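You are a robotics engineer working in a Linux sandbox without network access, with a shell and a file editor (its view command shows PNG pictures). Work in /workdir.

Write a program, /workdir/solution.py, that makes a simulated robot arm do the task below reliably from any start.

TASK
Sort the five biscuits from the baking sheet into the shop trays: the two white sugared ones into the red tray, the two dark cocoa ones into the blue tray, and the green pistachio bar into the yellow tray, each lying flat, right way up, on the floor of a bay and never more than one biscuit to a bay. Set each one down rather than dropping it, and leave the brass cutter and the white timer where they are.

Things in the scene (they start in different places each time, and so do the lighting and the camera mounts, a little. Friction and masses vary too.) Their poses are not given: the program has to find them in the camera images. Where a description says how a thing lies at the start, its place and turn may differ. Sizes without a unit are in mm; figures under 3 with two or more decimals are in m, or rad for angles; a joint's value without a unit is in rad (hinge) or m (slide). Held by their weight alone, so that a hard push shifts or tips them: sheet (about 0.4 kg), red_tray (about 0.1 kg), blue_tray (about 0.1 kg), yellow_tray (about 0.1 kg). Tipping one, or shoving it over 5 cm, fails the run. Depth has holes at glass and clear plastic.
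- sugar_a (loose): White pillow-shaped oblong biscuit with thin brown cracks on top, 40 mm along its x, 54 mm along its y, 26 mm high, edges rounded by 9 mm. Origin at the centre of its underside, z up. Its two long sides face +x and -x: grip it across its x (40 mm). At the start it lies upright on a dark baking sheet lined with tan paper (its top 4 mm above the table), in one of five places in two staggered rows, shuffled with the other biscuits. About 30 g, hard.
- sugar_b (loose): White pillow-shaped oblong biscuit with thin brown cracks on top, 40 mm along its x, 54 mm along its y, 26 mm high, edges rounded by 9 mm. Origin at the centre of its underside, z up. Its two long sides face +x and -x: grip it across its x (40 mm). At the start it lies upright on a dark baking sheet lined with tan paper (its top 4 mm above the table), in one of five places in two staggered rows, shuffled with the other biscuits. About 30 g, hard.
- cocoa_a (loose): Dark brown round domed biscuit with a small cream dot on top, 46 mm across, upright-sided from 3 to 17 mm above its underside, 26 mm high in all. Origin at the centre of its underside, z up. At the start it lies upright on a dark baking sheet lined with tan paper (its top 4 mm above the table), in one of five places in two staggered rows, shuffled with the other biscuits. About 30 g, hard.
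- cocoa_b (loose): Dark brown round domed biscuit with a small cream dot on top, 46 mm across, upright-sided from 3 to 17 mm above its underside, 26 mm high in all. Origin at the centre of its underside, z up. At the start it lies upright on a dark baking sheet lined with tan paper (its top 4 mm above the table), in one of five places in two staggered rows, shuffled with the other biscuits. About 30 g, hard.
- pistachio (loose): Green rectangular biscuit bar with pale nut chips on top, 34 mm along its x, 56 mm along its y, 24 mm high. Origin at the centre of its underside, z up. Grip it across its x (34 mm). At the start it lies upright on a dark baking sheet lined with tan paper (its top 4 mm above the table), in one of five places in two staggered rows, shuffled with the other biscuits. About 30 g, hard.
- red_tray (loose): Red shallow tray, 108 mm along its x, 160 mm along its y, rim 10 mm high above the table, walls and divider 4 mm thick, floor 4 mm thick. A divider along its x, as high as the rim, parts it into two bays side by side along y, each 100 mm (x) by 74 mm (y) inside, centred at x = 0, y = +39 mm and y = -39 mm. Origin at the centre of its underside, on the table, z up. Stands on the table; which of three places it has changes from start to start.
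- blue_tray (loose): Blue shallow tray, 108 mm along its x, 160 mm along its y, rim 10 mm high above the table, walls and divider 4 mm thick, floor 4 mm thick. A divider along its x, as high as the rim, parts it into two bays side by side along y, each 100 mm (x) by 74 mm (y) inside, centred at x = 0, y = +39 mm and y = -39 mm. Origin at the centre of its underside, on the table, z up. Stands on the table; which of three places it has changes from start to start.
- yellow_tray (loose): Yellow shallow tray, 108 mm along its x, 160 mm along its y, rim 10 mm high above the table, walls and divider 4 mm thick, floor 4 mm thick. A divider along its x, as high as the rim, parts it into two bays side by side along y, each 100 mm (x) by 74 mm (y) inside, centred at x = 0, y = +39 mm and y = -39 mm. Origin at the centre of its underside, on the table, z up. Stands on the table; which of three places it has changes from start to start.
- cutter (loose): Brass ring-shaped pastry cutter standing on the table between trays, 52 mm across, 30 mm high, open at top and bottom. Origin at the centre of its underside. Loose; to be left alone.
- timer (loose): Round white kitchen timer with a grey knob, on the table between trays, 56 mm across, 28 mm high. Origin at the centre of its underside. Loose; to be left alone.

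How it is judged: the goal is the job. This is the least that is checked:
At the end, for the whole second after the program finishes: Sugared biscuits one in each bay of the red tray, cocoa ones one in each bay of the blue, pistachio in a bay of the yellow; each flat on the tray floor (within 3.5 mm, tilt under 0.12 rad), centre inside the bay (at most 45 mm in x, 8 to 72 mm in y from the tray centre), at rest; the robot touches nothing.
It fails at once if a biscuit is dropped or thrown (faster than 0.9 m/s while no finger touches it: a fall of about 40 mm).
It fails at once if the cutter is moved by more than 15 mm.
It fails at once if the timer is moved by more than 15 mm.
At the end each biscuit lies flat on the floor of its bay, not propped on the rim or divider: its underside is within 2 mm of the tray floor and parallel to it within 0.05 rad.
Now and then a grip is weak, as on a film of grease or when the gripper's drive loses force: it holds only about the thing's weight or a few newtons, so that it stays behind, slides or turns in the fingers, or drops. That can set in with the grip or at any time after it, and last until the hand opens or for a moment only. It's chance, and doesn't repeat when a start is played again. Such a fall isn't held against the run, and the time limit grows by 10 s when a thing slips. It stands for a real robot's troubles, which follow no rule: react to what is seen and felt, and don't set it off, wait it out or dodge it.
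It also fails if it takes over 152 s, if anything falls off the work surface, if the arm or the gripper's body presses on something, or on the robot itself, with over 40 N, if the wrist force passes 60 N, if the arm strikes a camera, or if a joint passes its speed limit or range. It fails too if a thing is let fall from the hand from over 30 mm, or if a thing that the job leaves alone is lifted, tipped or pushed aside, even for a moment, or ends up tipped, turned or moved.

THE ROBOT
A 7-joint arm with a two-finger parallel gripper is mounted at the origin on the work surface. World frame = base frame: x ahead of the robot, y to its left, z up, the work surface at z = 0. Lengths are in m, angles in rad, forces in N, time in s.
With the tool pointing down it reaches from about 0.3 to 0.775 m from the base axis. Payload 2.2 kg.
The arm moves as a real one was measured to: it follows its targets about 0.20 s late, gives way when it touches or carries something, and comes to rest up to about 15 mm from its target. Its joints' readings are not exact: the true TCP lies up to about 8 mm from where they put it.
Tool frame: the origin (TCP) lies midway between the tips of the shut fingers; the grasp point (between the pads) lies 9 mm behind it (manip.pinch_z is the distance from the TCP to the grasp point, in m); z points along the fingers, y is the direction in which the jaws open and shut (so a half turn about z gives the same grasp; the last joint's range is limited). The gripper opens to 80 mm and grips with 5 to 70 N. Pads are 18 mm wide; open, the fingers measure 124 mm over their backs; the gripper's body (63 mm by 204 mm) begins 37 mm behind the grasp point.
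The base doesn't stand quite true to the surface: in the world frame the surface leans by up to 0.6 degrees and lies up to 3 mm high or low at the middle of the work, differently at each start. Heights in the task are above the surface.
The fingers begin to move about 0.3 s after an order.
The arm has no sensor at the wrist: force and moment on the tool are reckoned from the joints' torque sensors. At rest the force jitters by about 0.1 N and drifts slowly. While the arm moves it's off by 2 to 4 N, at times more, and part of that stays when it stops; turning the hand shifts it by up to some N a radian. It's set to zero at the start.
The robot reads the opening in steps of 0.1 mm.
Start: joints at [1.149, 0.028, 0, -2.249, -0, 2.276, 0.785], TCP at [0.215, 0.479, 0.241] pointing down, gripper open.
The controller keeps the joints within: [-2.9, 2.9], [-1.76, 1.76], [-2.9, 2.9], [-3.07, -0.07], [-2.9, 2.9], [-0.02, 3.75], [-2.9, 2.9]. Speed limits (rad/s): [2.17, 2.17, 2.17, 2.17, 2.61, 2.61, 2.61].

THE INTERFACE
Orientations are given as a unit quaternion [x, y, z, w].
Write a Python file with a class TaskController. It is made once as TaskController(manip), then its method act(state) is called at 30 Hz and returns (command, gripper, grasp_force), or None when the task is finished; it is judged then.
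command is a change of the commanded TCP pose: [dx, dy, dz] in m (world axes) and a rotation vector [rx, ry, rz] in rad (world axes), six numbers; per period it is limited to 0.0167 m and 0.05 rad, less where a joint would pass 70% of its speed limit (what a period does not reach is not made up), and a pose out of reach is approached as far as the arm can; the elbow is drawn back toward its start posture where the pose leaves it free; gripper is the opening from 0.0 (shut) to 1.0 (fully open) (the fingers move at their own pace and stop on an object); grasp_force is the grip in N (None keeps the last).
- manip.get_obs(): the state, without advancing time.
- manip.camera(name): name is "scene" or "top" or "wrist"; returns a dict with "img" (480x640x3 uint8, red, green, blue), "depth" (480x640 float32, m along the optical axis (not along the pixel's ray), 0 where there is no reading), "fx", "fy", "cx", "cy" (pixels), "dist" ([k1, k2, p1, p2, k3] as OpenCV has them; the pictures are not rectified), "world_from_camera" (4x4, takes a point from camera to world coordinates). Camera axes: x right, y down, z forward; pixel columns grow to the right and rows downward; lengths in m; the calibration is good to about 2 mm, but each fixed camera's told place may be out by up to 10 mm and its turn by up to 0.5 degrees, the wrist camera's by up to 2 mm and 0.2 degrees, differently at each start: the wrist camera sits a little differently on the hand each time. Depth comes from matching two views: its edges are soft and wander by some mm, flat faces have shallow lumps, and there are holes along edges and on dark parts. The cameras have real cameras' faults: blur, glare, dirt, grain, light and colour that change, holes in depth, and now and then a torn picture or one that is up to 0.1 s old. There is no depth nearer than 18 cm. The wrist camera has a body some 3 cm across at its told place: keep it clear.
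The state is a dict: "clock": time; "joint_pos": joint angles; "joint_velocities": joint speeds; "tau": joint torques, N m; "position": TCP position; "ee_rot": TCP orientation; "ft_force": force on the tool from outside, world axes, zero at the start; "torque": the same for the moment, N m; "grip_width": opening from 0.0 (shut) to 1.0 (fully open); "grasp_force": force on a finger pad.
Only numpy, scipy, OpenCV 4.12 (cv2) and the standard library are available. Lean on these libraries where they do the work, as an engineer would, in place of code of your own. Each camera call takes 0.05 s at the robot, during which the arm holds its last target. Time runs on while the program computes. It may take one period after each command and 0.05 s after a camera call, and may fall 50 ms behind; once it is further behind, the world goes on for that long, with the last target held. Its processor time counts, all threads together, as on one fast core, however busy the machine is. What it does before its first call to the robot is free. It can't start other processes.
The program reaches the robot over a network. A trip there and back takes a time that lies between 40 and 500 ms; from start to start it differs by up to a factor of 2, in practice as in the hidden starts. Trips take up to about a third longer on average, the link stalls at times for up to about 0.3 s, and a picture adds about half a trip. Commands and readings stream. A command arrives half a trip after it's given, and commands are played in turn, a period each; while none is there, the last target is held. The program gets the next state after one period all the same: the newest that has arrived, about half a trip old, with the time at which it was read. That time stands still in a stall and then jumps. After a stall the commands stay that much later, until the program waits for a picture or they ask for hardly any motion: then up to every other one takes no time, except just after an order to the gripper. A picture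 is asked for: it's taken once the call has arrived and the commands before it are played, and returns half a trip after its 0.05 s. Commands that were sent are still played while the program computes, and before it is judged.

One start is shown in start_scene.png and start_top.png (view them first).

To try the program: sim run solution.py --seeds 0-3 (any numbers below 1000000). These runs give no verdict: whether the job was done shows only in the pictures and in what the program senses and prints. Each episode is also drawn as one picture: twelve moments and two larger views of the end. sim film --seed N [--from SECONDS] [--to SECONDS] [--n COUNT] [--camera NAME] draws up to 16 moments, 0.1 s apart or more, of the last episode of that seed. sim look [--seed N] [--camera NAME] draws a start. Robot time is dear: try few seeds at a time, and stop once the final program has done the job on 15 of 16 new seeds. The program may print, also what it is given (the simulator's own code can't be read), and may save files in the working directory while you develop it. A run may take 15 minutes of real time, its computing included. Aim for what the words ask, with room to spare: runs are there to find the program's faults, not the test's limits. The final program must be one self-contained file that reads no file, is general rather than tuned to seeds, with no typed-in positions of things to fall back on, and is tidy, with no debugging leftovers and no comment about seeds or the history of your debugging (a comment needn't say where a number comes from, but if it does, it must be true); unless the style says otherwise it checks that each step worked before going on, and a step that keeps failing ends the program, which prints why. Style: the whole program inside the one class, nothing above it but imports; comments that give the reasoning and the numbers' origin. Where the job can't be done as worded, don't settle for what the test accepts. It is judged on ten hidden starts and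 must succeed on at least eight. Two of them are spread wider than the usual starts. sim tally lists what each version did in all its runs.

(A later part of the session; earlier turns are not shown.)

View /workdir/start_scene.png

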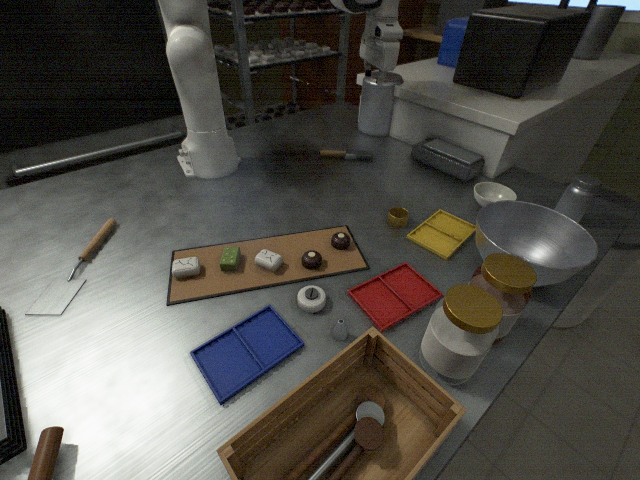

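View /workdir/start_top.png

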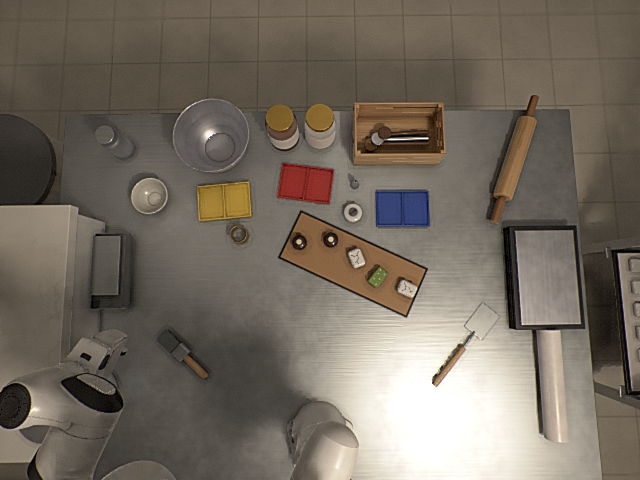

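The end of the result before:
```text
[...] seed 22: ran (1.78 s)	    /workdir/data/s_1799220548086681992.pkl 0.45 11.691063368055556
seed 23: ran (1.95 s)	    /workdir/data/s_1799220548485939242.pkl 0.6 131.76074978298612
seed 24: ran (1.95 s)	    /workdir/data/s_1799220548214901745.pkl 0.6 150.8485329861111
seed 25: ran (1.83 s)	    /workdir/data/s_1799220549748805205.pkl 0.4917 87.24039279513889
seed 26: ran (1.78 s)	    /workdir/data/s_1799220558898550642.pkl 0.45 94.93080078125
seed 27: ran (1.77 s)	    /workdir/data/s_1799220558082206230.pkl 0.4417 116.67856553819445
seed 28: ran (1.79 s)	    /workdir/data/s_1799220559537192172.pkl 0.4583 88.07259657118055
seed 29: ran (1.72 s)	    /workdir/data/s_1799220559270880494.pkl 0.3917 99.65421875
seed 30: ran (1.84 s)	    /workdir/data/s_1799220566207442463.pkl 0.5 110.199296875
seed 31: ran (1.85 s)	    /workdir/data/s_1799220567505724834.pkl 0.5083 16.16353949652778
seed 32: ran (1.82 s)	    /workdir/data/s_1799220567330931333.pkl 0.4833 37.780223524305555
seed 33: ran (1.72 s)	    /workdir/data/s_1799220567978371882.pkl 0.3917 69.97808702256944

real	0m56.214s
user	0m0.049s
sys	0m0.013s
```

```bash
cd /workdir; cat > solution.py <<'E'
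from types import SimpleNamespace

import cv2
import numpy as np
from scipy import ndimage
from scipy.optimize import linear_sum_assignment
from scipy.spatial.transform import Rotation


class TaskController:
    """Sorts five biscuits into the bays of three trays.

    The top camera tells what is what and where the tall clutter stands. It is only good to a
    centimetre or two, so every pose that is acted on comes from the wrist camera's depth, which
    still works when its colour picture is nearly black.

    The job is one generator that yields a command per period. Poses are [x, y, z, yaw], with the
    hand pointing down; yaw is the heading of the tool's x axis, across the jaws. Heights of things
    are above the table. Units are m, rad, s and N.
    """

    class Failure(Exception):
        """A step kept failing; the message says why."""

    # Sizes from the task: (width across the jaws, length, height) and the tray for each kind.
    SIZE = {"sugar": (0.040, 0.054, 0.026), "cocoa": (0.046, 0.046, 0.026),
            "pistachio": (0.034, 0.056, 0.024)}
    TRAY_OF = {"sugar": "red", "cocoa": "blue", "pistachio": "yellow"}
    FLOOR = 0.004                       # top of the sheet and of a tray's floor
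    TRAY_HALF = np.array([0.054, 0.080])
    BAY_HALF = np.array([0.050, 0.037])
    BAY_OFFSET = 0.039
    MAX_OPENING = 0.080

    # Boxes round the hand for clearance: (centre along tool x, half size along x and y, height of
    # the underside above the TCP).
    HAND = ((0.0, 0.030, 0.062, -0.012),    # open fingers and a held biscuit
            (0.0, 0.032, 0.102, 0.046),     # the body, as the task gives it
            (0.067, 0.020, 0.025, 0.070),   # the camera, at its told place
            (0.0, 0.055, 0.055, 0.100))     # the wrist, estimated
    FINGER_THICK = 0.016                # near the tip, read from wrist pictures
    FINGER_HALF_WIDTH = 0.011           # the 18 mm pad and 2 mm to spare on each side

    TIP_HEIGHT = 0.009      # tips over a biscuit's underside: on its upright side, 3 mm over a rim
    CARRY_Z = 0.066         # a held biscuit clears the 30 mm things by over 20 mm, the arm's sag
    LOOK_Z = 0.170          # keeps the biscuits' tops outside the wrist camera's blind 18 cm
    SURVEY_Z = 0.240        # the whole sheet fits in the wrist picture
    GRIP_FORCE = 25.0       # ample for 30 g, and the biscuits are hard
    TOUCH_FORCE = 5.0       # above the 2 to 4 N by which the force is off in motion
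    BUMP_FORCE = 15.0       # surely a collision, yet far below the 40 N limit
    PERIOD = 1 / 30
    CELL = 0.0015           # height map cell: about two wrist pixels
    TRIES = 4               # per biscuit

    def __init__(self, manip):
        self.manip = manip
        self.state = None
        self.command = None             # the commanded pose
        self.opening = self.MAX_OPENING
        self.trips = []                 # measured round trips of the link
        self.rays = {}
        self.tall = np.zeros((0, 3))    # points (x, y, height) of the clutter the hand can hit
        self.low = np.zeros((0, 2))     # points of the small things that are to be left alone
        self.trays = {}
        self.biscuits = []
        self.job = self.sort_biscuits()

    def act(self, state):
        self.state = state
        try:
            step = next(self.job)
        except StopIteration:
            return None
        except self.Failure as failure:
            print(f"Gave up at {state['clock']:.1f} s: {failure}")
            return None
        return step, self.opening / self.MAX_OPENING, self.GRIP_FORCE

    # ------------------------------------------------------------------ the job

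    def sort_biscuits(self):
        heading = Rotation.from_quat(self.state["ee_rot"]).apply([1, 0, 0])
        self.command = np.r_[self.position(), np.arctan2(heading[1], heading[0])]
        yield from self.survey()
        while waiting := [b for b in self.biscuits if b.bay is None]:
            biscuit = min(waiting, key=self.order_cost)
            biscuit.tries += 1
            if biscuit.tries > self.TRIES:
                raise self.Failure(f"a {biscuit.kind} biscuit failed {self.TRIES} times: {biscuit.trouble}")
            biscuit.trouble = yield from self.transfer(biscuit)
            if biscuit.trouble:
                print(f"{self.state['clock']:.1f} s, {biscuit.kind}: {biscuit.trouble}")
        print(f"All five biscuits seen lying in their bays at {self.state['clock']:.1f} s")

    def survey(self):
        """Finds everything roughly from a fixed camera, then closely from the wrist."""
        for name in ("top", "top", "scene", "top", "scene"):
            trouble = self.read_layout(self.picture(name))
            if not trouble:
                break
            yield from self.hold(0.1)
        else:
            raise self.Failure(trouble)

        shifts = []
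        for tray in sorted(self.trays.values(), key=lambda t: np.linalg.norm(t.xy - self.command[:2])):
            rough = tray.xy
            for _ in range(3):
                view = yield from self.look(tray.xy, tray.yaw, self.LOOK_Z + 0.01)
                if self.fit_tray(view, tray):
                    break
            else:
                raise self.Failure(f"the wrist camera cannot make out the {tray.colour} tray")
            shifts.append(tray.xy - rough)

        # The trays show by how much the fixed camera is out; the rest of its map moves with them.
        shift = np.mean(shifts, axis=0)
        self.tall[:, :2] += shift
        self.low += shift
        for biscuit in self.biscuits:
            biscuit.xy = biscuit.xy + shift

        places = np.array([b.xy for b in self.biscuits])
        centre, _, row = self.box(places)
        for _ in range(3):
            view = yield from self.look(centre, self.wrap(row + np.pi / 2, np.pi), self.SURVEY_Z)
            if len(self.track(view)) == len(self.biscuits):
                return
        # One that was missed here is looked at again from close by before it is gripped.

    def order_cost(self, biscuit):
        """Hemmed-in biscuits wait for their neighbours to go. Short trips come first, which clears
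        the way for the long ones."""
        others = [b.points for b in self.biscuits if b is not biscuit]
        room = max(room for _, room in self.grips(biscuit, np.vstack(others)))
        trip = np.linalg.norm(self.trays[self.TRAY_OF[biscuit.kind]].xy - biscuit.xy)
        return trip + 100 * max(0.0, 0.008 - room)

    def transfer(self, biscuit):
        """One try at one biscuit. Returns what went wrong, or None."""
        tray = self.trays[self.TRAY_OF[biscuit.kind]]
        bay, spot, place_yaw = self.choose_place(biscuit, tray)
        others = np.vstack([b.points for b in self.biscuits if b is not biscuit])
        yaw, _ = self.choose_grip(biscuit, others, place_yaw)
        view = yield from self.look(biscuit.xy, yaw, self.LOOK_Z)
        if biscuit not in self.track(view):
            yield from self.search(biscuit, [biscuit.xy])
            return "it was not where it had been seen"

        origin = biscuit.xy
        trouble = yield from self.pick(biscuit, view, place_yaw)
        if trouble:
            return trouble
        trouble = yield from self.place(biscuit, tray, spot, place_yaw)
        if trouble:
            lost_at = self.position()[:2]
            yield from self.let_go(biscuit)
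            yield from self.search(biscuit, [lost_at, origin])
            return trouble

        biscuit.xy = spot
        view = yield from self.look(spot, self.command[3], self.LOOK_Z)
        self.fit_tray(view, tray)
        if biscuit not in self.track(view):
            yield from self.search(biscuit, [spot, (spot + origin) / 2, origin])
        if self.bay_of(biscuit) is None:
            return "it does not lie flat in a bay"
        biscuit.bay = self.bay_of(biscuit)
        return None

    def search(self, biscuit, places):
        """Finds a stray biscuit: it is the biscuit-sized lump that no other biscuit accounts for."""
        around = [places[0] + 0.17 * np.array(d) for d in ((-1, 0), (0, 1), (0, -1), (1, 0))]
        for xy in places + around:
            xy = xy * np.clip(np.linalg.norm(xy), 0.33, 0.70) / np.linalg.norm(xy)
            view = yield from self.look(xy, self.command[3], self.SURVEY_Z - 0.03)
            others = np.array([b.xy for b in self.biscuits if b is not biscuit])
            strays = [lump for lump in view.lumps if np.linalg.norm(others - lump.xy, axis=1).min() > 0.02]
            if strays:
                vars(biscuit).update(vars(min(strays, key=lambda s: np.linalg.norm(s.xy - places[0]))))
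                return
        raise self.Failure(f"a {biscuit.kind} biscuit is lost")

    # ------------------------------------------------------------------ gripping and setting down

    def pick(self, biscuit, view, next_yaw):
        width, _, height = self.SIZE[biscuit.kind]
        obstacles = view.points[view.points[:, 2] > 0.013, :2]
        own = np.abs(self.to_frame(obstacles, biscuit.xy, biscuit.yaw)) < np.flip(biscuit.size) / 2 + 0.006
        yaw, gap = self.choose_grip(biscuit, obstacles[~own.all(axis=1)], next_yaw)
        self.opening = min(self.MAX_OPENING, width + 2 * gap)
        underside = view.table + biscuit.top - height
        goal = np.r_[biscuit.xy, underside + self.TIP_HEIGHT, yaw]

        # The arm stops some mm off its target; that is put right while the tips are still clear.
        hover = goal + [0, 0, height, 0]
        yield from self.move(hover, speed=0.25)
        yield from self.home_in(hover, 0.003, 0.006)
        bumped = self.pressing(self.BUMP_FORCE)
        if not (yield from self.move(self.corrected(goal), speed=0.08, stop=bumped)):
            yield from self.home_in(goal, 0.003, 0.0015, stop=bumped)
        if bumped() or abs(self.position()[2] - goal[2]) > 0.004:
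            yield from self.rise(self.CARRY_Z)
            return "the fingers could not get down beside it"

        self.opening = 0.0
        yield from self.fingers_stopped()
        if abs(self.width() - width) > 0.004:
            felt = self.width()
            yield from self.let_go(biscuit)
            return f"the fingers closed to {1000 * felt:.0f} mm, not {1000 * width:.0f} mm"
        biscuit.held_width = self.width()
        biscuit.held_height = self.position()[2] - underside
        return None

    def place(self, biscuit, tray, spot, yaw):
        def lost():
            return self.width() < biscuit.held_width - 0.006

        if (yield from self.rise(self.CARRY_Z + tray.table, stop=lost)):
            return "it slipped out as it was lifted"
        if (yield from self.travel(np.r_[spot, self.CARRY_Z + tray.table, yaw], biscuit, stop=lost)):
            return "it slipped out on the way"
        goal = np.r_[spot, tray.table + self.FLOOR + biscuit.held_height, yaw]
        hover = goal + [0, 0, 0.020, 0]
        yield from self.move(hover, speed=0.15, stop=lost)
        yield from self.home_in(hover, 0.003, 0.005, stop=lost)
        if lost():
            return "it slipped out over the tray"

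        # Down until the floor is felt. A weak grip slides rather than pushing back, so being 3 mm
        # past the height at which the floor was seen counts as well.
        touched = self.pressing(self.TOUCH_FORCE)
        target = self.corrected(goal) - [0, 0, 0.003, 0]
        for _ in range(4):
            yield from self.move(target, speed=0.03, stop=touched)
            yield from self.settle(stop=touched)
            if touched() or self.position()[2] < goal[2] - 0.003:
                break
            target = self.command - [0, 0, max(self.position()[2] - goal[2], 0.0) + 0.003, 0]
        yield from self.let_go(biscuit)
        return None

    def let_go(self, biscuit):
        """Opens only 6 mm a side, to stay clear of a neighbour, and backs straight up."""
        self.opening = min(self.MAX_OPENING, max(self.width(), self.SIZE[biscuit.kind][0]) + 0.012)
        yield from self.fingers_stopped()
        yield from self.rise(self.CARRY_Z)

    def grips(self, biscuit, obstacles):
        """The hand's possible yaws on a biscuit, each with the room to spare on both faces of a finger."""
        count = 24 if biscuit.kind == "cocoa" else 2
        for yaw in biscuit.yaw + np.arange(count) * 2 * np.pi / count:
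            yaw = self.wrist_yaw(biscuit.xy, yaw)
            if yaw is None:
                continue
            along, across = np.abs(self.to_frame(obstacles, biscuit.xy, yaw)).T
            free = across[along < self.FINGER_HALF_WIDTH + 0.004].min(initial=1.0)
            yield yaw, min(0.012, (free - self.SIZE[biscuit.kind][0] / 2 - self.FINGER_THICK) / 2)

    def choose_grip(self, biscuit, obstacles, next_yaw):
        """Room comes first, then the least turning. Returns the yaw and the gap to open on each side."""
        def cost(grip):
            yaw, room = grip
            turning = 1.1 * abs(yaw - self.command[3]) + abs(yaw - next_yaw)
            return 0.001 * turning - room - min(self.clearance(np.r_[biscuit.xy, 0.012, yaw]), 0.015)

        yaw, room = min(self.grips(biscuit, obstacles), key=cost)
        return yaw, max(room, 0.004)

    def choose_place(self, biscuit, tray):
        """A free bay, a spot in it and the hand's yaw. Lengthwise in the middle leaves the biscuit most
        room; the other ways are for keeping the hand and camera off the clutter."""
        taken = [b.bay for b in self.biscuits if b.kind == biscuit.kind]
        options = []
        for bay in {-1, 1}.difference(taken):
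            for quarter in range(4):
                for shift in (0.0, -0.008, 0.008):
                    spot = tray.xy + self.turn(tray.yaw) @ [shift, bay * self.BAY_OFFSET]
                    yaw = self.wrist_yaw(spot, tray.yaw + quarter * np.pi / 2)
                    if yaw is None:
                        continue
                    room = min(self.clearance(np.r_[spot, 0.012, yaw]), 0.030)
                    overreach = max(0.0, np.linalg.norm(spot) - 0.76)
                    cost = (0.008 * (quarter % 2) + 0.002 * abs(yaw) + 0.4 * abs(shift) + overreach - room
                            + 0.01 * np.linalg.norm(spot - biscuit.xy))
                    options.append((cost, bay, spot, yaw))
        return min(options, key=lambda option: option[0])[1:]

    def bay_of(self, biscuit):
        """The bay (-1 or 1) of its own tray on whose floor the biscuit was seen lying, or None."""
        tray = self.trays[self.TRAY_OF[biscuit.kind]]
        outline = self.to_frame(biscuit.points, tray.xy, tray.yaw)
        bay = 1 if outline[:, 1].mean() > 0 else -1
        inside = (np.abs(outline - [0, bay * self.BAY_OFFSET]) < self.BAY_HALF + 0.002).all()
        flat = abs(biscuit.top - self.FLOOR - self.SIZE[biscuit.kind][2]) < 0.003
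        taken = any(b.bay == bay for b in self.biscuits if b.kind == biscuit.kind and b is not biscuit)
        return bay if inside and flat and not taken else None

    # ------------------------------------------------------------------ moving

    def position(self):
        return np.array(self.state["position"])

    def width(self):
        return self.state["grip_width"] * self.MAX_OPENING

    def pressing(self, force):
        """A test for the upward force on the hand having grown by this much from now on."""
        rest = self.state["ft_force"][2]
        return lambda: self.state["ft_force"][2] - rest > force

    def step_to(self, pose):
        change = pose - self.command
        self.command = np.array(pose)
        return np.r_[change[:3], 0.0, 0.0, change[3]]

    def hold(self, seconds):
        for _ in range(round(seconds / self.PERIOD)):
            yield np.zeros(6)

    def follow(self, path, speed, stop=None):
        """Plays a path of poses with soft ends. Returns True if stop() cut it short."""
        steps = np.diff(path, axis=0)
        last_joint = np.diff(path[:, 3] - np.arctan2(path[:, 1], path[:, 0]))
        # The rates stay under the interface's 1.5 rad/s and 70% of the last joint's 2.61 rad/s, so
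        # that no part of a command is lost.
        spans = np.max([np.linalg.norm(steps[:, :3], axis=1) / speed, np.abs(steps[:, 3]) / 1.4,
                        np.abs(last_joint) / 1.65], axis=0) + 1e-6
        times = np.r_[0, np.cumsum(spans)]
        count = int(np.ceil(times[-1] / self.PERIOD))
        ramp = np.hanning(int(np.clip(30 * speed, 3, 12)) + 2)[1:-1]
        pace = np.convolve(np.ones(count), ramp)
        for t in np.cumsum(pace) / pace.sum() * times[-1]:
            if stop and stop():
                return True
            yield self.step_to(np.array([np.interp(t, times, axis) for axis in path.T]))
        return False

    def move(self, goal, speed, stop=None):
        return (yield from self.follow(np.array([self.command, goal]), speed, stop))

    def rise(self, z, stop=None):
        goal = self.command.copy()
        goal[2] = max(z, goal[2])
        return (yield from self.move(goal, 0.2, stop))

    def travel(self, goal, carried=None, stop=None):
        """Crosses the table at a height that clears the clutter. Of several bows of the path and
        timings of the turn it takes the quickest that stays low and does not carry a biscuit over
        other things."""
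        start = self.command
        u = np.linspace(0, 1, 25)
        line = start + np.outer(u, goal - start)
        side = self.turn(np.pi / 2) @ (goal - start)[:2]
        below = np.vstack([self.low] + [b.points[::8] for b in self.biscuits if b is not carried])
        options = []
        for bow in (0.0, -0.15, 0.15, -0.3, 0.3) if carried else (0.0,):
            for first, last in ((0, 1), (0, 0.5), (0.5, 1)):
                path = line.copy()
                path[:, :2] += np.outer(4 * u * (1 - u), bow * side)
                path[:, 3] = np.interp(u, [first, last], [start[3], goal[3]])
                reach = np.linalg.norm(path[:, :2], axis=1)
                if bow and (reach.min() < 0.33 or reach.max() > max(0.74, reach[0], reach[-1])):
                    continue
                lift = max(0.0, (self.safe_z(path) - path[:, 2])[1:-1].max())
                cost = np.maximum(np.linalg.norm(np.diff(path[:, :2], axis=0), axis=1) / 0.35,
                                  np.abs(np.diff(path[:, 3])) / 1.4).sum() + 40 * lift
                if carried:
                    distance = np.linalg.norm(path[:, None, :2] - below, axis=2).min(axis=1)
                    cost += 3 * np.mean(distance < 0.03)
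                options.append((cost, lift, path))
        _, lift, path = min(options, key=lambda option: option[0])
        path[:, 2] += lift
        return (yield from self.follow(np.vstack([start, path, goal]), 0.3 if carried else 0.4, stop))

    def wait_until_steady(self, reading, tolerance, lag, stop=None):
        """Waits until the last order has had time to act and a reading has stopped changing. The
        readings' own clock is used, as it stands still while the link stalls."""
        start = self.state["clock"] + np.median(self.trips) + lag
        history = []
        while not (stop and stop()):
            now = self.state["clock"]
            history.append((now, reading()))
            before = [value for time, value in history if time <= now - 0.099]
            steady = before and np.linalg.norm(before[-1] - history[-1][1]) < tolerance
            if now > start + 2.0 or (now > start and steady):
                return
            yield np.zeros(6)

    def settle(self, stop=None):
        yield from self.wait_until_steady(self.position, 0.0006, 0.3, stop)

    def fingers_stopped(self):
        yield np.zeros(6)
        yield from self.wait_until_steady(self.width, 0.0004, 0.45)

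    def corrected(self, goal):
        """The command that should bring the resting arm to the goal, given how far it is off now."""
        return goal + np.r_[np.clip(self.command[:3] - self.position(), -0.02, 0.02), 0.0]

    def home_in(self, goal, across, vertical, stop=None):
        yield from self.settle(stop)
        for _ in range(3):
            error = goal[:3] - self.position()
            if (stop and stop()) or (np.linalg.norm(error[:2]) < across and abs(error[2]) < vertical):
                return
            yield from self.move(self.corrected(goal), 0.08, stop)
            yield from self.settle(stop)

    def wrist_yaw(self, xy, yaw):
        """The same heading, wound to suit the last joint; None if out of its range. That joint is at
        0.785 when the hand heads straight out from the base, and is kept 0.15 short of its 2.9."""
        middle = np.arctan2(xy[1], xy[0]) + 0.785
        offset = self.wrap(yaw - middle, 2 * np.pi)
        return middle + offset if abs(offset) < 2.75 else None

    def hand_distances(self, poses):
        """For each part of the hand: the clutter's heights, and its level distance at each pose."""
        low, high = poses[:, :2].min(axis=0) - 0.16, poses[:, :2].max(axis=0) + 0.16
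        near = self.tall[((self.tall[:, :2] > low) & (self.tall[:, :2] < high)).all(axis=1)]
        local = np.array([self.to_frame(near[:, :2], pose[:2], pose[3]) for pose in poses])
        for centre, half_x, half_y, underside in self.HAND:
            distance = np.maximum(np.abs(local[..., 0] - centre) - half_x, np.abs(local[..., 1]) - half_y)
            yield near[:, 2] - underside + 0.012, distance      # 12 mm for the map's error and the sag

    def clearance(self, pose):
        return min(distance[0, needed > pose[2]].min(initial=1.0)
                   for needed, distance in self.hand_distances(pose[None]))

    def safe_z(self, poses):
        return np.max([np.where(distance < 0.02, needed, 0.0).max(axis=1, initial=0.0)
                       for needed, distance in self.hand_distances(poses)], axis=0)

    # ------------------------------------------------------------------ seeing

    def picture(self, name):
        before = self.manip.get_obs()["clock"]
        picture = self.manip.camera(name)
        self.state = self.manip.get_obs()
        # A picture takes 0.05 s and a trip and a half.
        self.trips.append(np.clip((self.state["clock"] - before - 0.05) / 1.5, 0.04, 0.6))
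        return picture

    def cloud(self, picture):
        """The world point of every pixel, and the unit-depth ray through it in world axes."""
        lens = tuple(picture[key] for key in ("fx", "fy", "cx", "cy"))
        if lens not in self.rays:
            matrix = np.array([[lens[0], 0, lens[2]], [0, lens[1], lens[3]], [0, 0, 1]])
            pixels = np.dstack(np.meshgrid(np.arange(640.0), np.arange(480.0))).astype(np.float32)
            flat = cv2.undistortPoints(pixels.reshape(-1, 1, 2), matrix, np.array(picture["dist"]))
            self.rays[lens] = np.dstack([flat.reshape(480, 640, 2), np.ones((480, 640), np.float32)])
        pose = np.array(picture["world_from_camera"], np.float32)
        return cv2.transform(self.rays[lens] * picture["depth"][..., None], pose[:3])

    def read_layout(self, picture):
        """Trays, biscuits and clutter from a fixed camera. Returns what is missing, or None."""
        points = self.cloud(picture)
        x, y, z = np.moveaxis(points, 2, 0)
        seen = picture["depth"] > 0
        reach = np.hypot(x, y)
        work = seen & (x > 0.15) & (reach > 0.25) & (reach < 0.88)
        table = work & (np.abs(z) < 0.03)
        if table.sum() < 5000:
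            return "the fixed cameras do not see the table"
        sample = points[table][::20]
        design = np.c_[sample[:, :2], np.ones(len(sample))]
        good = np.ones(len(sample), bool)
        for limit in (0.012, 0.008, 0.005, 0.005):
            plane = np.linalg.lstsq(design[good], sample[good, 2], rcond=None)[0]
            good = np.abs(design @ plane - sample[:, 2]) < limit
        height = np.where(seen, z - plane[0] * x - plane[1] * y - plane[2], 0).astype(np.float32)

        # The steel table is grey, which gives the colour of the light.
        image = cv2.GaussianBlur(picture["img"].astype(np.float32), (0, 0), 1.0)
        light = np.median(image[table & (image.max(axis=2) < 240)], axis=0)
        image *= light.mean() / light
        red, green, blue = np.moveaxis(image / (image.max(axis=2, keepdims=True) + 5), 2, 0)
        flat = work & (height < 0.04)
        # Each measure is near or below zero for grey and for the other three colours.
        tints = {"red": red - green - 2 * np.abs(green - blue),
                 "blue": blue - np.maximum(red, green) - 0.05,
                 "yellow": green - blue - 1.5 * np.abs(red - green),
                 "tan": np.minimum(red - green, 2.5 * (green - blue)) - 0.25 * np.abs(green - blue)}
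        trays = {}
        for colour in ("red", "blue", "yellow"):
            for patch in self.patches(flat & (tints[colour] > 0.07)):
                centre, size, long_way = self.box(points[patch][:, :2])
                if np.abs(size - 2 * self.TRAY_HALF).max() < 0.03:
                    trays[colour] = SimpleNamespace(colour=colour, xy=centre, table=0.0,
                                                    yaw=self.wrap(long_way + np.pi / 2, np.pi))
                    flat &= ~patch
                    break
            else:
                return f"the {colour} tray was not found"

        papers = self.patches(flat & (tints["tan"] > 0.06))
        if not papers:
            return "the baking sheet was not found"
        sheet = np.zeros(seen.shape, np.uint8)
        cv2.fillConvexPoly(sheet, cv2.convexHull(cv2.findNonZero(papers[0].astype(np.uint8))), 1)
        # The biscuits are the five highest bumps on the paper.
        bumps = cv2.GaussianBlur(np.clip(height, 0, 0.04), (0, 0), 2.5) * (sheet > 0) * seen
        places, colours = [], []
        for _ in range(5):
            peak = np.unravel_index(bumps.argmax(), bumps.shape)
            if bumps[peak] < 0.012:
                return "fewer than five biscuits were found on the sheet"
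            distance = np.hypot(x - x[peak], y - y[peak])
            body = seen & (distance < 0.03) & (height > 0.65 * bumps[peak])
            places.append(points[body][:, :2].mean(axis=0).astype(float))
            colours.append(np.median(image[body], axis=0))
            bumps[distance < 0.048] = 0
        colours = np.array(colours)
        greenest = np.argmax((colours[:, 1] - colours[:, [0, 2]].mean(axis=1)) / colours.sum(axis=1))
        rest = sorted(set(range(5)) - {greenest}, key=lambda i: colours[i].sum())
        if colours[rest[2]].sum() < 1.5 * colours[rest[1]].sum():
            return "the sugared and the cocoa biscuits cannot be told apart"

        self.trays = trays
        self.biscuits = [SimpleNamespace(kind=kind, xy=places[i], yaw=0.0, points=places[i][None], bay=None,
                                         tries=0, trouble=None, number=i)
                         for i, kind in zip(rest + [greenest], ("cocoa", "cocoa", "sugar", "sugar", "pistachio"))]
        # What is over 0.23 m is the arm itself, whose soft edges smear down to the table.
        arm = ndimage.maximum_filter(height, 11) > 0.23
        solid = seen & ~arm & (x > 0.15) & (reach > 0.25) & (reach < 1.0)
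        self.tall = self.thin(np.dstack([x, y, height])[solid & (height > 0.04)], 0.008)
        raised = cv2.medianBlur(height, 5) > 0.012
        self.low = self.thin(points[solid & work & raised & (sheet == 0)], 0.015)[:, :2]
        return None

    def look(self, xy, yaw, z):
        """Takes the hand over a place and maps what the wrist camera sees there."""
        yaw = np.clip(yaw, *(np.arctan2(xy[1], xy[0]) + 0.785 + np.array([-2.75, 2.75])))
        goal = np.r_[xy, z, yaw]
        goal[2] = max(z, self.safe_z(goal[None])[0])
        yield from self.rise(min(goal[2], self.LOOK_Z - 0.03))
        yield from self.travel(goal)
        yield from self.settle()
        for _ in range(4):
            view = self.map_heights(self.picture("wrist"))
            if view:
                view.lumps = self.find_lumps(view)
                return view
            yield from self.hold(0.1)
        raise self.Failure("the wrist camera does not see the table")

    def map_heights(self, picture):
        """A height map, 0.48 m square, of the table round the hand; None if the table is not seen."""
        seen = picture["depth"] > 0
        points = self.cloud(picture)[seen]
        tcp = self.position()
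        plane = self.fit_table(points[np.abs(points[:, 2]) < 0.025] - [tcp[0], tcp[1], 0])
        if plane is None:
            return None
        # The hand's true tilt differs from its reading by up to about 0.02 rad, which would put things
        # 3 mm out. Turning the points about the TCP until the table is level removes most of that.
        level = Rotation.from_rotvec([-plane[1], plane[0], 0]).as_matrix()
        points = (points - tcp.astype(np.float32)) @ level.T.astype(np.float32)
        count = 320
        cells = np.floor(points[:, :2] / self.CELL + count / 2).astype(int)
        inside = ((cells >= 0) & (cells < count)).all(axis=1)
        index = cells[inside] @ [count, 1]
        hits = np.bincount(index, minlength=count ** 2)

        def mean(values):
            return (np.bincount(index, values[inside], count ** 2) / np.maximum(hits, 1)).reshape(count, count)

        height = mean(points[:, 2] + tcp[2] - plane[2])
        axis = (np.arange(count) + 0.5 - count / 2) * self.CELL
        xy = np.dstack(np.meshgrid(axis + tcp[0], axis + tcp[1], indexing="ij"))
        known = hits.reshape(count, count) > 0
        colour = np.dstack([mean(channel) for channel in picture["img"][seen].T])
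        return SimpleNamespace(height=height, known=known, xy=xy, colour=colour, table=plane[2],
                               points=np.c_[xy[known], height[known]])

    def fit_table(self, points):
        """The table's plane z = a x + b y + c, by random sampling. Much of a picture is sheet or tray
        floor, so points 4 mm above the plane count as lying on it too."""
        if len(points) < 10000:
            return None
        random = np.random.default_rng(0)
        points = points[random.choice(len(points), 2000)]
        design, z = np.c_[points[:, :2], np.ones(len(points))], points[:, 2]
        triples = random.choice(len(points), (200, 3))
        planes = (np.linalg.pinv(design[triples]) @ z[triples][..., None])[..., 0]
        planes = np.vstack([planes, planes - [0, 0, self.FLOOR]])
        above = z - planes @ design.T
        votes = 1.1 * (np.abs(above) < 0.0012) + (np.abs(above - self.FLOOR) < 0.0012)
        plane = planes[votes.sum(axis=1).argmax()]
        for _ in range(4):
            lowered = z - self.FLOOR * (z - design @ plane > self.FLOOR / 2)
            good = np.abs(lowered - design @ plane) < 0.0018
            plane = np.linalg.lstsq(design[good], lowered[good], rcond=None)[0]
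        return plane if good.mean() > 0.5 and np.hypot(*plane[:2]) < 0.06 else None

    def find_lumps(self, view):
        """The biscuit-sized things in a height map. Things that touch are parted at their necks."""
        raised = view.known & (view.height > 0.016)         # well above the 10 mm rims
        solid = cv2.morphologyEx(raised.astype(np.uint8), cv2.MORPH_CLOSE, np.ones((5, 5), np.uint8))
        solid = ndimage.binary_fill_holes(solid) & (solid.astype(bool) | ~view.known)
        depth = cv2.distanceTransform(solid.astype(np.uint8), cv2.DIST_L2, 5) * self.CELL
        cores, count = ndimage.label(depth > 0.0095)
        away, nearest = ndimage.distance_transform_edt(cores == 0, return_indices=True)
        owner = np.where(raised & (away * self.CELL < 0.017), cores[tuple(nearest)], 0)
        lumps = []
        for label in range(1, count + 1):
            xy, height = view.xy[owner == label], view.height[owner == label]
            if len(xy) < 200:
                continue
            top = np.percentile(height, 90)
            # The outline is taken near the top, as the depth's soft edges lean away from the camera.
            outline = xy[height > top - 0.009]
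            centre, size, yaw = self.box(outline)
            # No biscuit is over 46 mm on its shorter side, which rules out the 56 mm timer.
            if 0.018 < size[0] < 0.051 and size[1] < 0.068 and top < 0.065:
                lumps.append(SimpleNamespace(xy=centre, size=size, yaw=yaw, top=top, points=outline))
        return lumps

    def track(self, view):
        """Updates the biscuits that show in a view near where they were, and returns them."""
        if not view.lumps:
            return []
        distance = np.array([[np.linalg.norm(b.xy - lump.xy) for lump in view.lumps] for b in self.biscuits])
        found = []
        for i, j in zip(*linear_sum_assignment(np.minimum(distance, 0.03))):
            biscuit, lump = self.biscuits[i], view.lumps[j]
            # One that is cut off by the fingers or the picture's edge looks too small.
            if distance[i, j] < 0.03 and (lump.size > np.array(self.SIZE[biscuit.kind][:2]) - 0.007).all():
                vars(biscuit).update(vars(lump))
                found.append(biscuit)
        return found

    def fit_tray(self, view, tray):
        """Slides and turns the tray's rim and divider over the height map to where they fit best."""
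        usable = view.known & ~ndimage.maximum_filter(view.height > 0.014, 5)
        ridge = np.where(usable, np.clip(view.height - 0.005, 0, 0.005), 0)
        half_x, half_y = self.TRAY_HALF - 0.002
        rim = np.array([(x, y) for x in np.linspace(-half_x, half_x, 20) for y in (-half_y, 0, half_y)]
                       + [(x, y) for x in (-half_x, half_x) for y in np.linspace(-half_y, half_y, 30)])
        xy, yaw = tray.xy, tray.yaw
        for blur, span, swing, count in ((2.5, 0.036, 0.18, 19), (1.0, 0.004, 0.03, 9)):
            weight = cv2.GaussianBlur(usable.astype(float), (0, 0), blur)
            smooth = cv2.GaussianBlur(ridge, (0, 0), blur) / np.maximum(weight, 0.3)
            line = np.linspace(-span, span, count)
            centres = xy + np.array([(dx, dy) for dx in line for dy in line])
            yaws = yaw + np.linspace(-swing, swing, 9)
            samples = centres[:, None, None] + np.array([rim @ self.turn(a).T for a in yaws])
            cells = np.moveaxis((samples - view.xy[0, 0]) / self.CELL, -1, 0)
            score = ndimage.map_coordinates(smooth, cells, order=1).mean(axis=2)
            i, j = np.unravel_index(score.argmax(), score.shape)
            xy, yaw = centres[i], yaws[j]
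        tray.score = score.max()
        if score.max() < 0.0015:
            return False
        tray.xy, tray.yaw, tray.table = xy, yaw, view.table
        return True

    # ------------------------------------------------------------------ geometry

    @staticmethod
    def wrap(angle, period):
        return (angle + period / 2) % period - period / 2

    @staticmethod
    def turn(angle):
        return np.array([[np.cos(angle), -np.sin(angle)], [np.sin(angle), np.cos(angle)]])

    def to_frame(self, points, origin, yaw):
        return (points - origin) @ self.turn(yaw)

    @staticmethod
    def box(points):
        """The smallest rectangle round some points: centre, (short, long) size, heading of the long side."""
        centre, size, degrees = cv2.minAreaRect((1000 * points).astype(np.float32))
        heading = np.radians(degrees) + (np.pi / 2 if size[0] < size[1] else 0.0)
        return np.array(centre) / 1000, np.sort(size) / 1000, heading

    @staticmethod
    def patches(mask):
        """The three largest connected patches of a mask, with specks and thin bridges removed."""
        kernel = np.ones((3, 3), np.uint8)
        clean = cv2.morphologyEx(mask.astype(np.uint8), cv2.MORPH_CLOSE, kernel)
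        clean = cv2.morphologyEx(clean, cv2.MORPH_OPEN, kernel, iterations=2)
        _, labels, stats, _ = cv2.connectedComponentsWithStats(clean)
        return [mask & (labels == 1 + i) for i in np.argsort(-stats[1:, cv2.CC_STAT_AREA])[:3]]

    @staticmethod
    def thin(points, cell):
        """The highest point of each square cell."""
        points = points[np.argsort(-points[:, 2])].astype(float)
        keys = np.floor(points[:, :2] / cell).astype(int) @ [10000, 1]
        return points[np.unique(keys, return_index=True)[1]]
E
cat > t1.py <<'E'
import pickle,glob,cv2,numpy as np,time,sys
from solution import TaskController as T
np.set_printoptions(precision=3,suppress=True,linewidth=170)
cam=sys.argv[1];ims=[]
for f in sorted(glob.glob('data/s_*')):
    p=pickle.load(open(f,'rb'))[cam];t=T(None);t0=time.process_time();r=t.read_layout(p);dt=time.process_time()-t0
    im=p['img'][...,::-1].copy();Ti=np.linalg.inv(p['world_from_camera'])
    def px(xy,z):
        q=Ti@np.r_[xy,z,1];return int(q[0]/q[2]*p['fx']+p['cx']),int(q[1]/q[2]*p['fy']+p['cy'])
    for q in t.low: cv2.circle(im,px(q,.02),1,(255,0,255),-1)
    s=''
    for b in t.biscuits: cv2.putText(im,b.kind[0],px(b.xy,.03),0,.5,(0,255,255),1)
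    for k,tr in t.trays.items():
        cv2.polylines(im,[np.array([px(tr.xy+t.turn(tr.yaw)@(t.TRAY_HALF*c),.01) for c in ((1,1),(1,-1),(-1,-1),(-1,1))])],True,(0,255,0));cv2.putText(im,k[0],px(tr.xy,0),0,.5,(255,255,255),1)
        b=[b for b in t.biscuits if t.TRAY_OF[b.kind]==k][0];s+=f' |{tr.xy} {tr.yaw:.2f}'
        for tk in (1,-1):
            b.bay=tk;bay,spot,yaw=t.choose_place(b,tr);s+=f' ({yaw:.1f} {t.clearance(np.r_[spot,.012,yaw])*1000:.0f})'
    print(r,round(dt,2),len(t.tall),s)
    ims.append(im[110:340,110:490] if cam=='top' else cv2.resize(im[130:430,60:560],(380,230)))
cv2.imwrite('m.png',np.vstack([np.hstack(ims[i:i+4]) for i in range(0,24,4)]))
E
python3 t1.py scene | cut -c1-60; python3 t1.py top
```

View /workdir/m.png

```text
the sugared and the cocoa biscuits cannot be told apart 0.2 
the blue tray was not found 0.12 0 
the yellow tray was not found 0.09 0 
the blue tray was not found 0.12 0 
the blue tray was not found 0.11 0 
the blue tray was not found 0.13 0 
the blue tray was not found 0.13 0 
the sugared and the cocoa biscuits cannot be told apart 0.19
the blue tray was not found 0.11 0 
the yellow tray was not found 0.11 0 
the red tray was not found 0.11 0 
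the blue tray was not found 0.12 0 
the red tray was not found 0.12 0 
the sugared and the cocoa biscuits cannot be told apart 0.17
the blue tray was not found 0.12 0 
the sugared and the cocoa biscuits cannot be told apart 0.16
the red tray was not found 0.11 0 
the yellow tray was not found 0.11 0 
the red tray was not found 0.11 0 
the red tray was not found 0.12 0 
the blue tray was not found 0.11 0 
the sugared and the cocoa biscuits cannot be told apart 0.12
the yellow tray was not found 0.09 0 
the blue tray was not found 0.09 0 
None 0.13 3591  |[0.721 0.098] -0.10 (3.0 50) (-0.1 13) |[0.622 0.369] 0.00 (0.0 36) (0.0 41) |[ 0.487 -0.411] -0.17 (1.4 58) (-0.2 1000)
None 0.13 3662  |[ 0.615 -0.33 ] -0.15 (-0.1 56) (-0.1 49) |[0.436 0.251] 0.15 (0.1 1000) (0.1 1000) |[ 0.633 -0.072] -0.11 (-0.1 48) (-0.1 49)
None 0.13 3422  |[ 0.58  -0.414] 0.09 (-1.5 55) (0.1 101) |[ 0.68  -0.078] -0.15 (3.0 63) (3.0 63) |[0.484 0.434] -0.15 (-0.2 1000) (1.4 48)
None 0.12 3598  |[ 0.504 -0.439] 0.07 (-1.5 25) (0.1 67) |[0.436 0.404] 0.03 (0.0 1000) (1.6 83) |[0.714 0.028] -0.10 (3.0 36) (3.0 40)
None 0.12 3502  |[ 0.439 -0.33 ] -0.09 (-0.1 1000) (-0.1 1000) |[0.556 0.447] -0.05 (-0.1 50) (1.5 39) |[0.696 0.064] -0.18 (-0.2 42) (-0.2 34)
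None 0.14 3425  |[0.639 0.294] 0.14 (0.1 55) (3.3 59) |[ 0.678 -0.056] -0.11 (3.0 55) (-0.1 34) |[ 0.542 -0.318] -0.08 (-0.1 1000) (-0.1 1000)
None 0.18 3519  |[ 0.513 -0.41 ] 0.18 (-1.4 51) (0.2 97) |[0.485 0.395] 0.16 (0.2 1000) (0.2 26) |[0.683 0.049] 0.13 (0.1 36) (0.1 50)
None 0.14 3610  |[ 0.673 -0.106] 0.03 (3.2 51) (0.0 34) |[ 0.544 -0.447] 0.11 (-1.5 38) (0.1 52) |[0.566 0.358] 0.15 (0.2 118) (0.2 60)
None 0.13 3425  |[0.713 0.027] 0.01 (0.0 28) (3.2 52) |[0.588 0.415] 0.15 (0.1 54) (1.7 84) |[ 0.585 -0.314] -0.15 (-0.2 1000) (-0.2 1000)
None 0.13 3515  |[ 0.603 -0.305] -0.13 (-0.1 1000) (-0.1 63) |[0.701 0.032] 0.09 (0.1 28) (0.1 32) |[0.548 0.421] 0.10 (0.1 1000) (1.7 59)
None 0.13 3377  |[0.539 0.417] 0.06 (0.1 1000) (1.6 82) |[0.717 0.098] 0.13 (3.3 40) (0.1 27) |[ 0.634 -0.313] 0.15 (0.2 53) (0.2 55)
None 0.13 3423  |[0.72  0.117] 0.11 (0.1 29) (0.1 28) |[0.519 0.367] 0.03 (0.0 1000) (0.0 97) |[ 0.565 -0.384] 0.05 (0.0 33) (0.0 1000)
None 0.14 3569  |[0.576 0.427] 0.00 (0.0 123) (1.6 63) |[ 0.609 -0.337] 0.07 (0.1 68) (0.1 68) |[0.709 0.082] -0.17 (3.0 49) (-0.2 9)
None 0.13 3368  |[0.464 0.403] 0.00 (0.0 1000) (0.0 29) |[0.691 0.106] 0.15 (0.1 33) (0.1 31) |[ 0.484 -0.388] -0.11 (-0.1 32) (-0.1 1000)
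None 0.14 3527  |[ 0.404 -0.404] 0.15 (0.1 24) (0.1 1000) |[0.605 0.345] -0.11 (-0.1 48) (-0.1 53) |[0.717 0.05 ] -0.00 (3.1 29) (3.1 29)
None 0.13 3537  |[ 0.666 -0.084] -0.03 (3.1 67) (-0.0 45) |[ 0.55  -0.436] 0.11 (-1.5 34) (0.1 65) |[0.575 0.366] 0.02 (0.0 68) (0.0 54)
None 0.12 3553  |[0.455 0.429] -0.02 (-0.0 1000) (1.6 59) |[0.708 0.13 ] 0.13 (0.1 29) (0.1 27) |[ 0.488 -0.292] -0.08 (-0.1 1000) (-0.1 1000)
None 0.13 3573  |[0.691 0.023] 0.00 (0.0 29) (0.0 29) |[ 0.438 -0.406] 0.07 (-1.5 70) (0.1 107) |[0.532 0.423] 0.02 (0.0 1000) (1.6 72)
the blue tray was not found 0.08 0 
None 0.13 3486  |[0.579 0.387] 0.18 (0.2 64) (0.2 40) |[ 0.485 -0.406] -0.13 (1.4 71) (-0.1 1000) |[0.706 0.014] 0.19 (0.2 14) (0.2 29)
None 0.13 3585  |[ 0.491 -0.43 ] -0.06 (1.5 43) (-0.1 75) |[0.554 0.322] -0.08 (-0.1 1000) (-0.1 1000) |[ 0.685 -0.048] -0.13 (3.0 51) (-0.1 30)
None 0.12 3495  |[0.714 0.054] 0.03 (3.2 28) (3.2 37) |[ 0.501 -0.412] 0.03 (-1.5 44) (0.0 77) |[0.494 0.387] 0.11 (0.1 1000) (0.1 43)
None 0.13 3496  |[ 0.689 -0.103] 0.06 (3.2 46) (0.1 32) |[ 0.592 -0.387] -0.18 (-0.2 35) (-0.2 1000) |[0.439 0.413] 0.07 (0.1 1000) (1.6 66)
None 0.13 3527  |[0.705 0.082] 0.13 (3.3 41) (0.1 30) |[0.533 0.436] 0.02 (0.0 56) (1.6 48) |[ 0.524 -0.417] 0.09 (-1.5 45) (0.1 91)
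```

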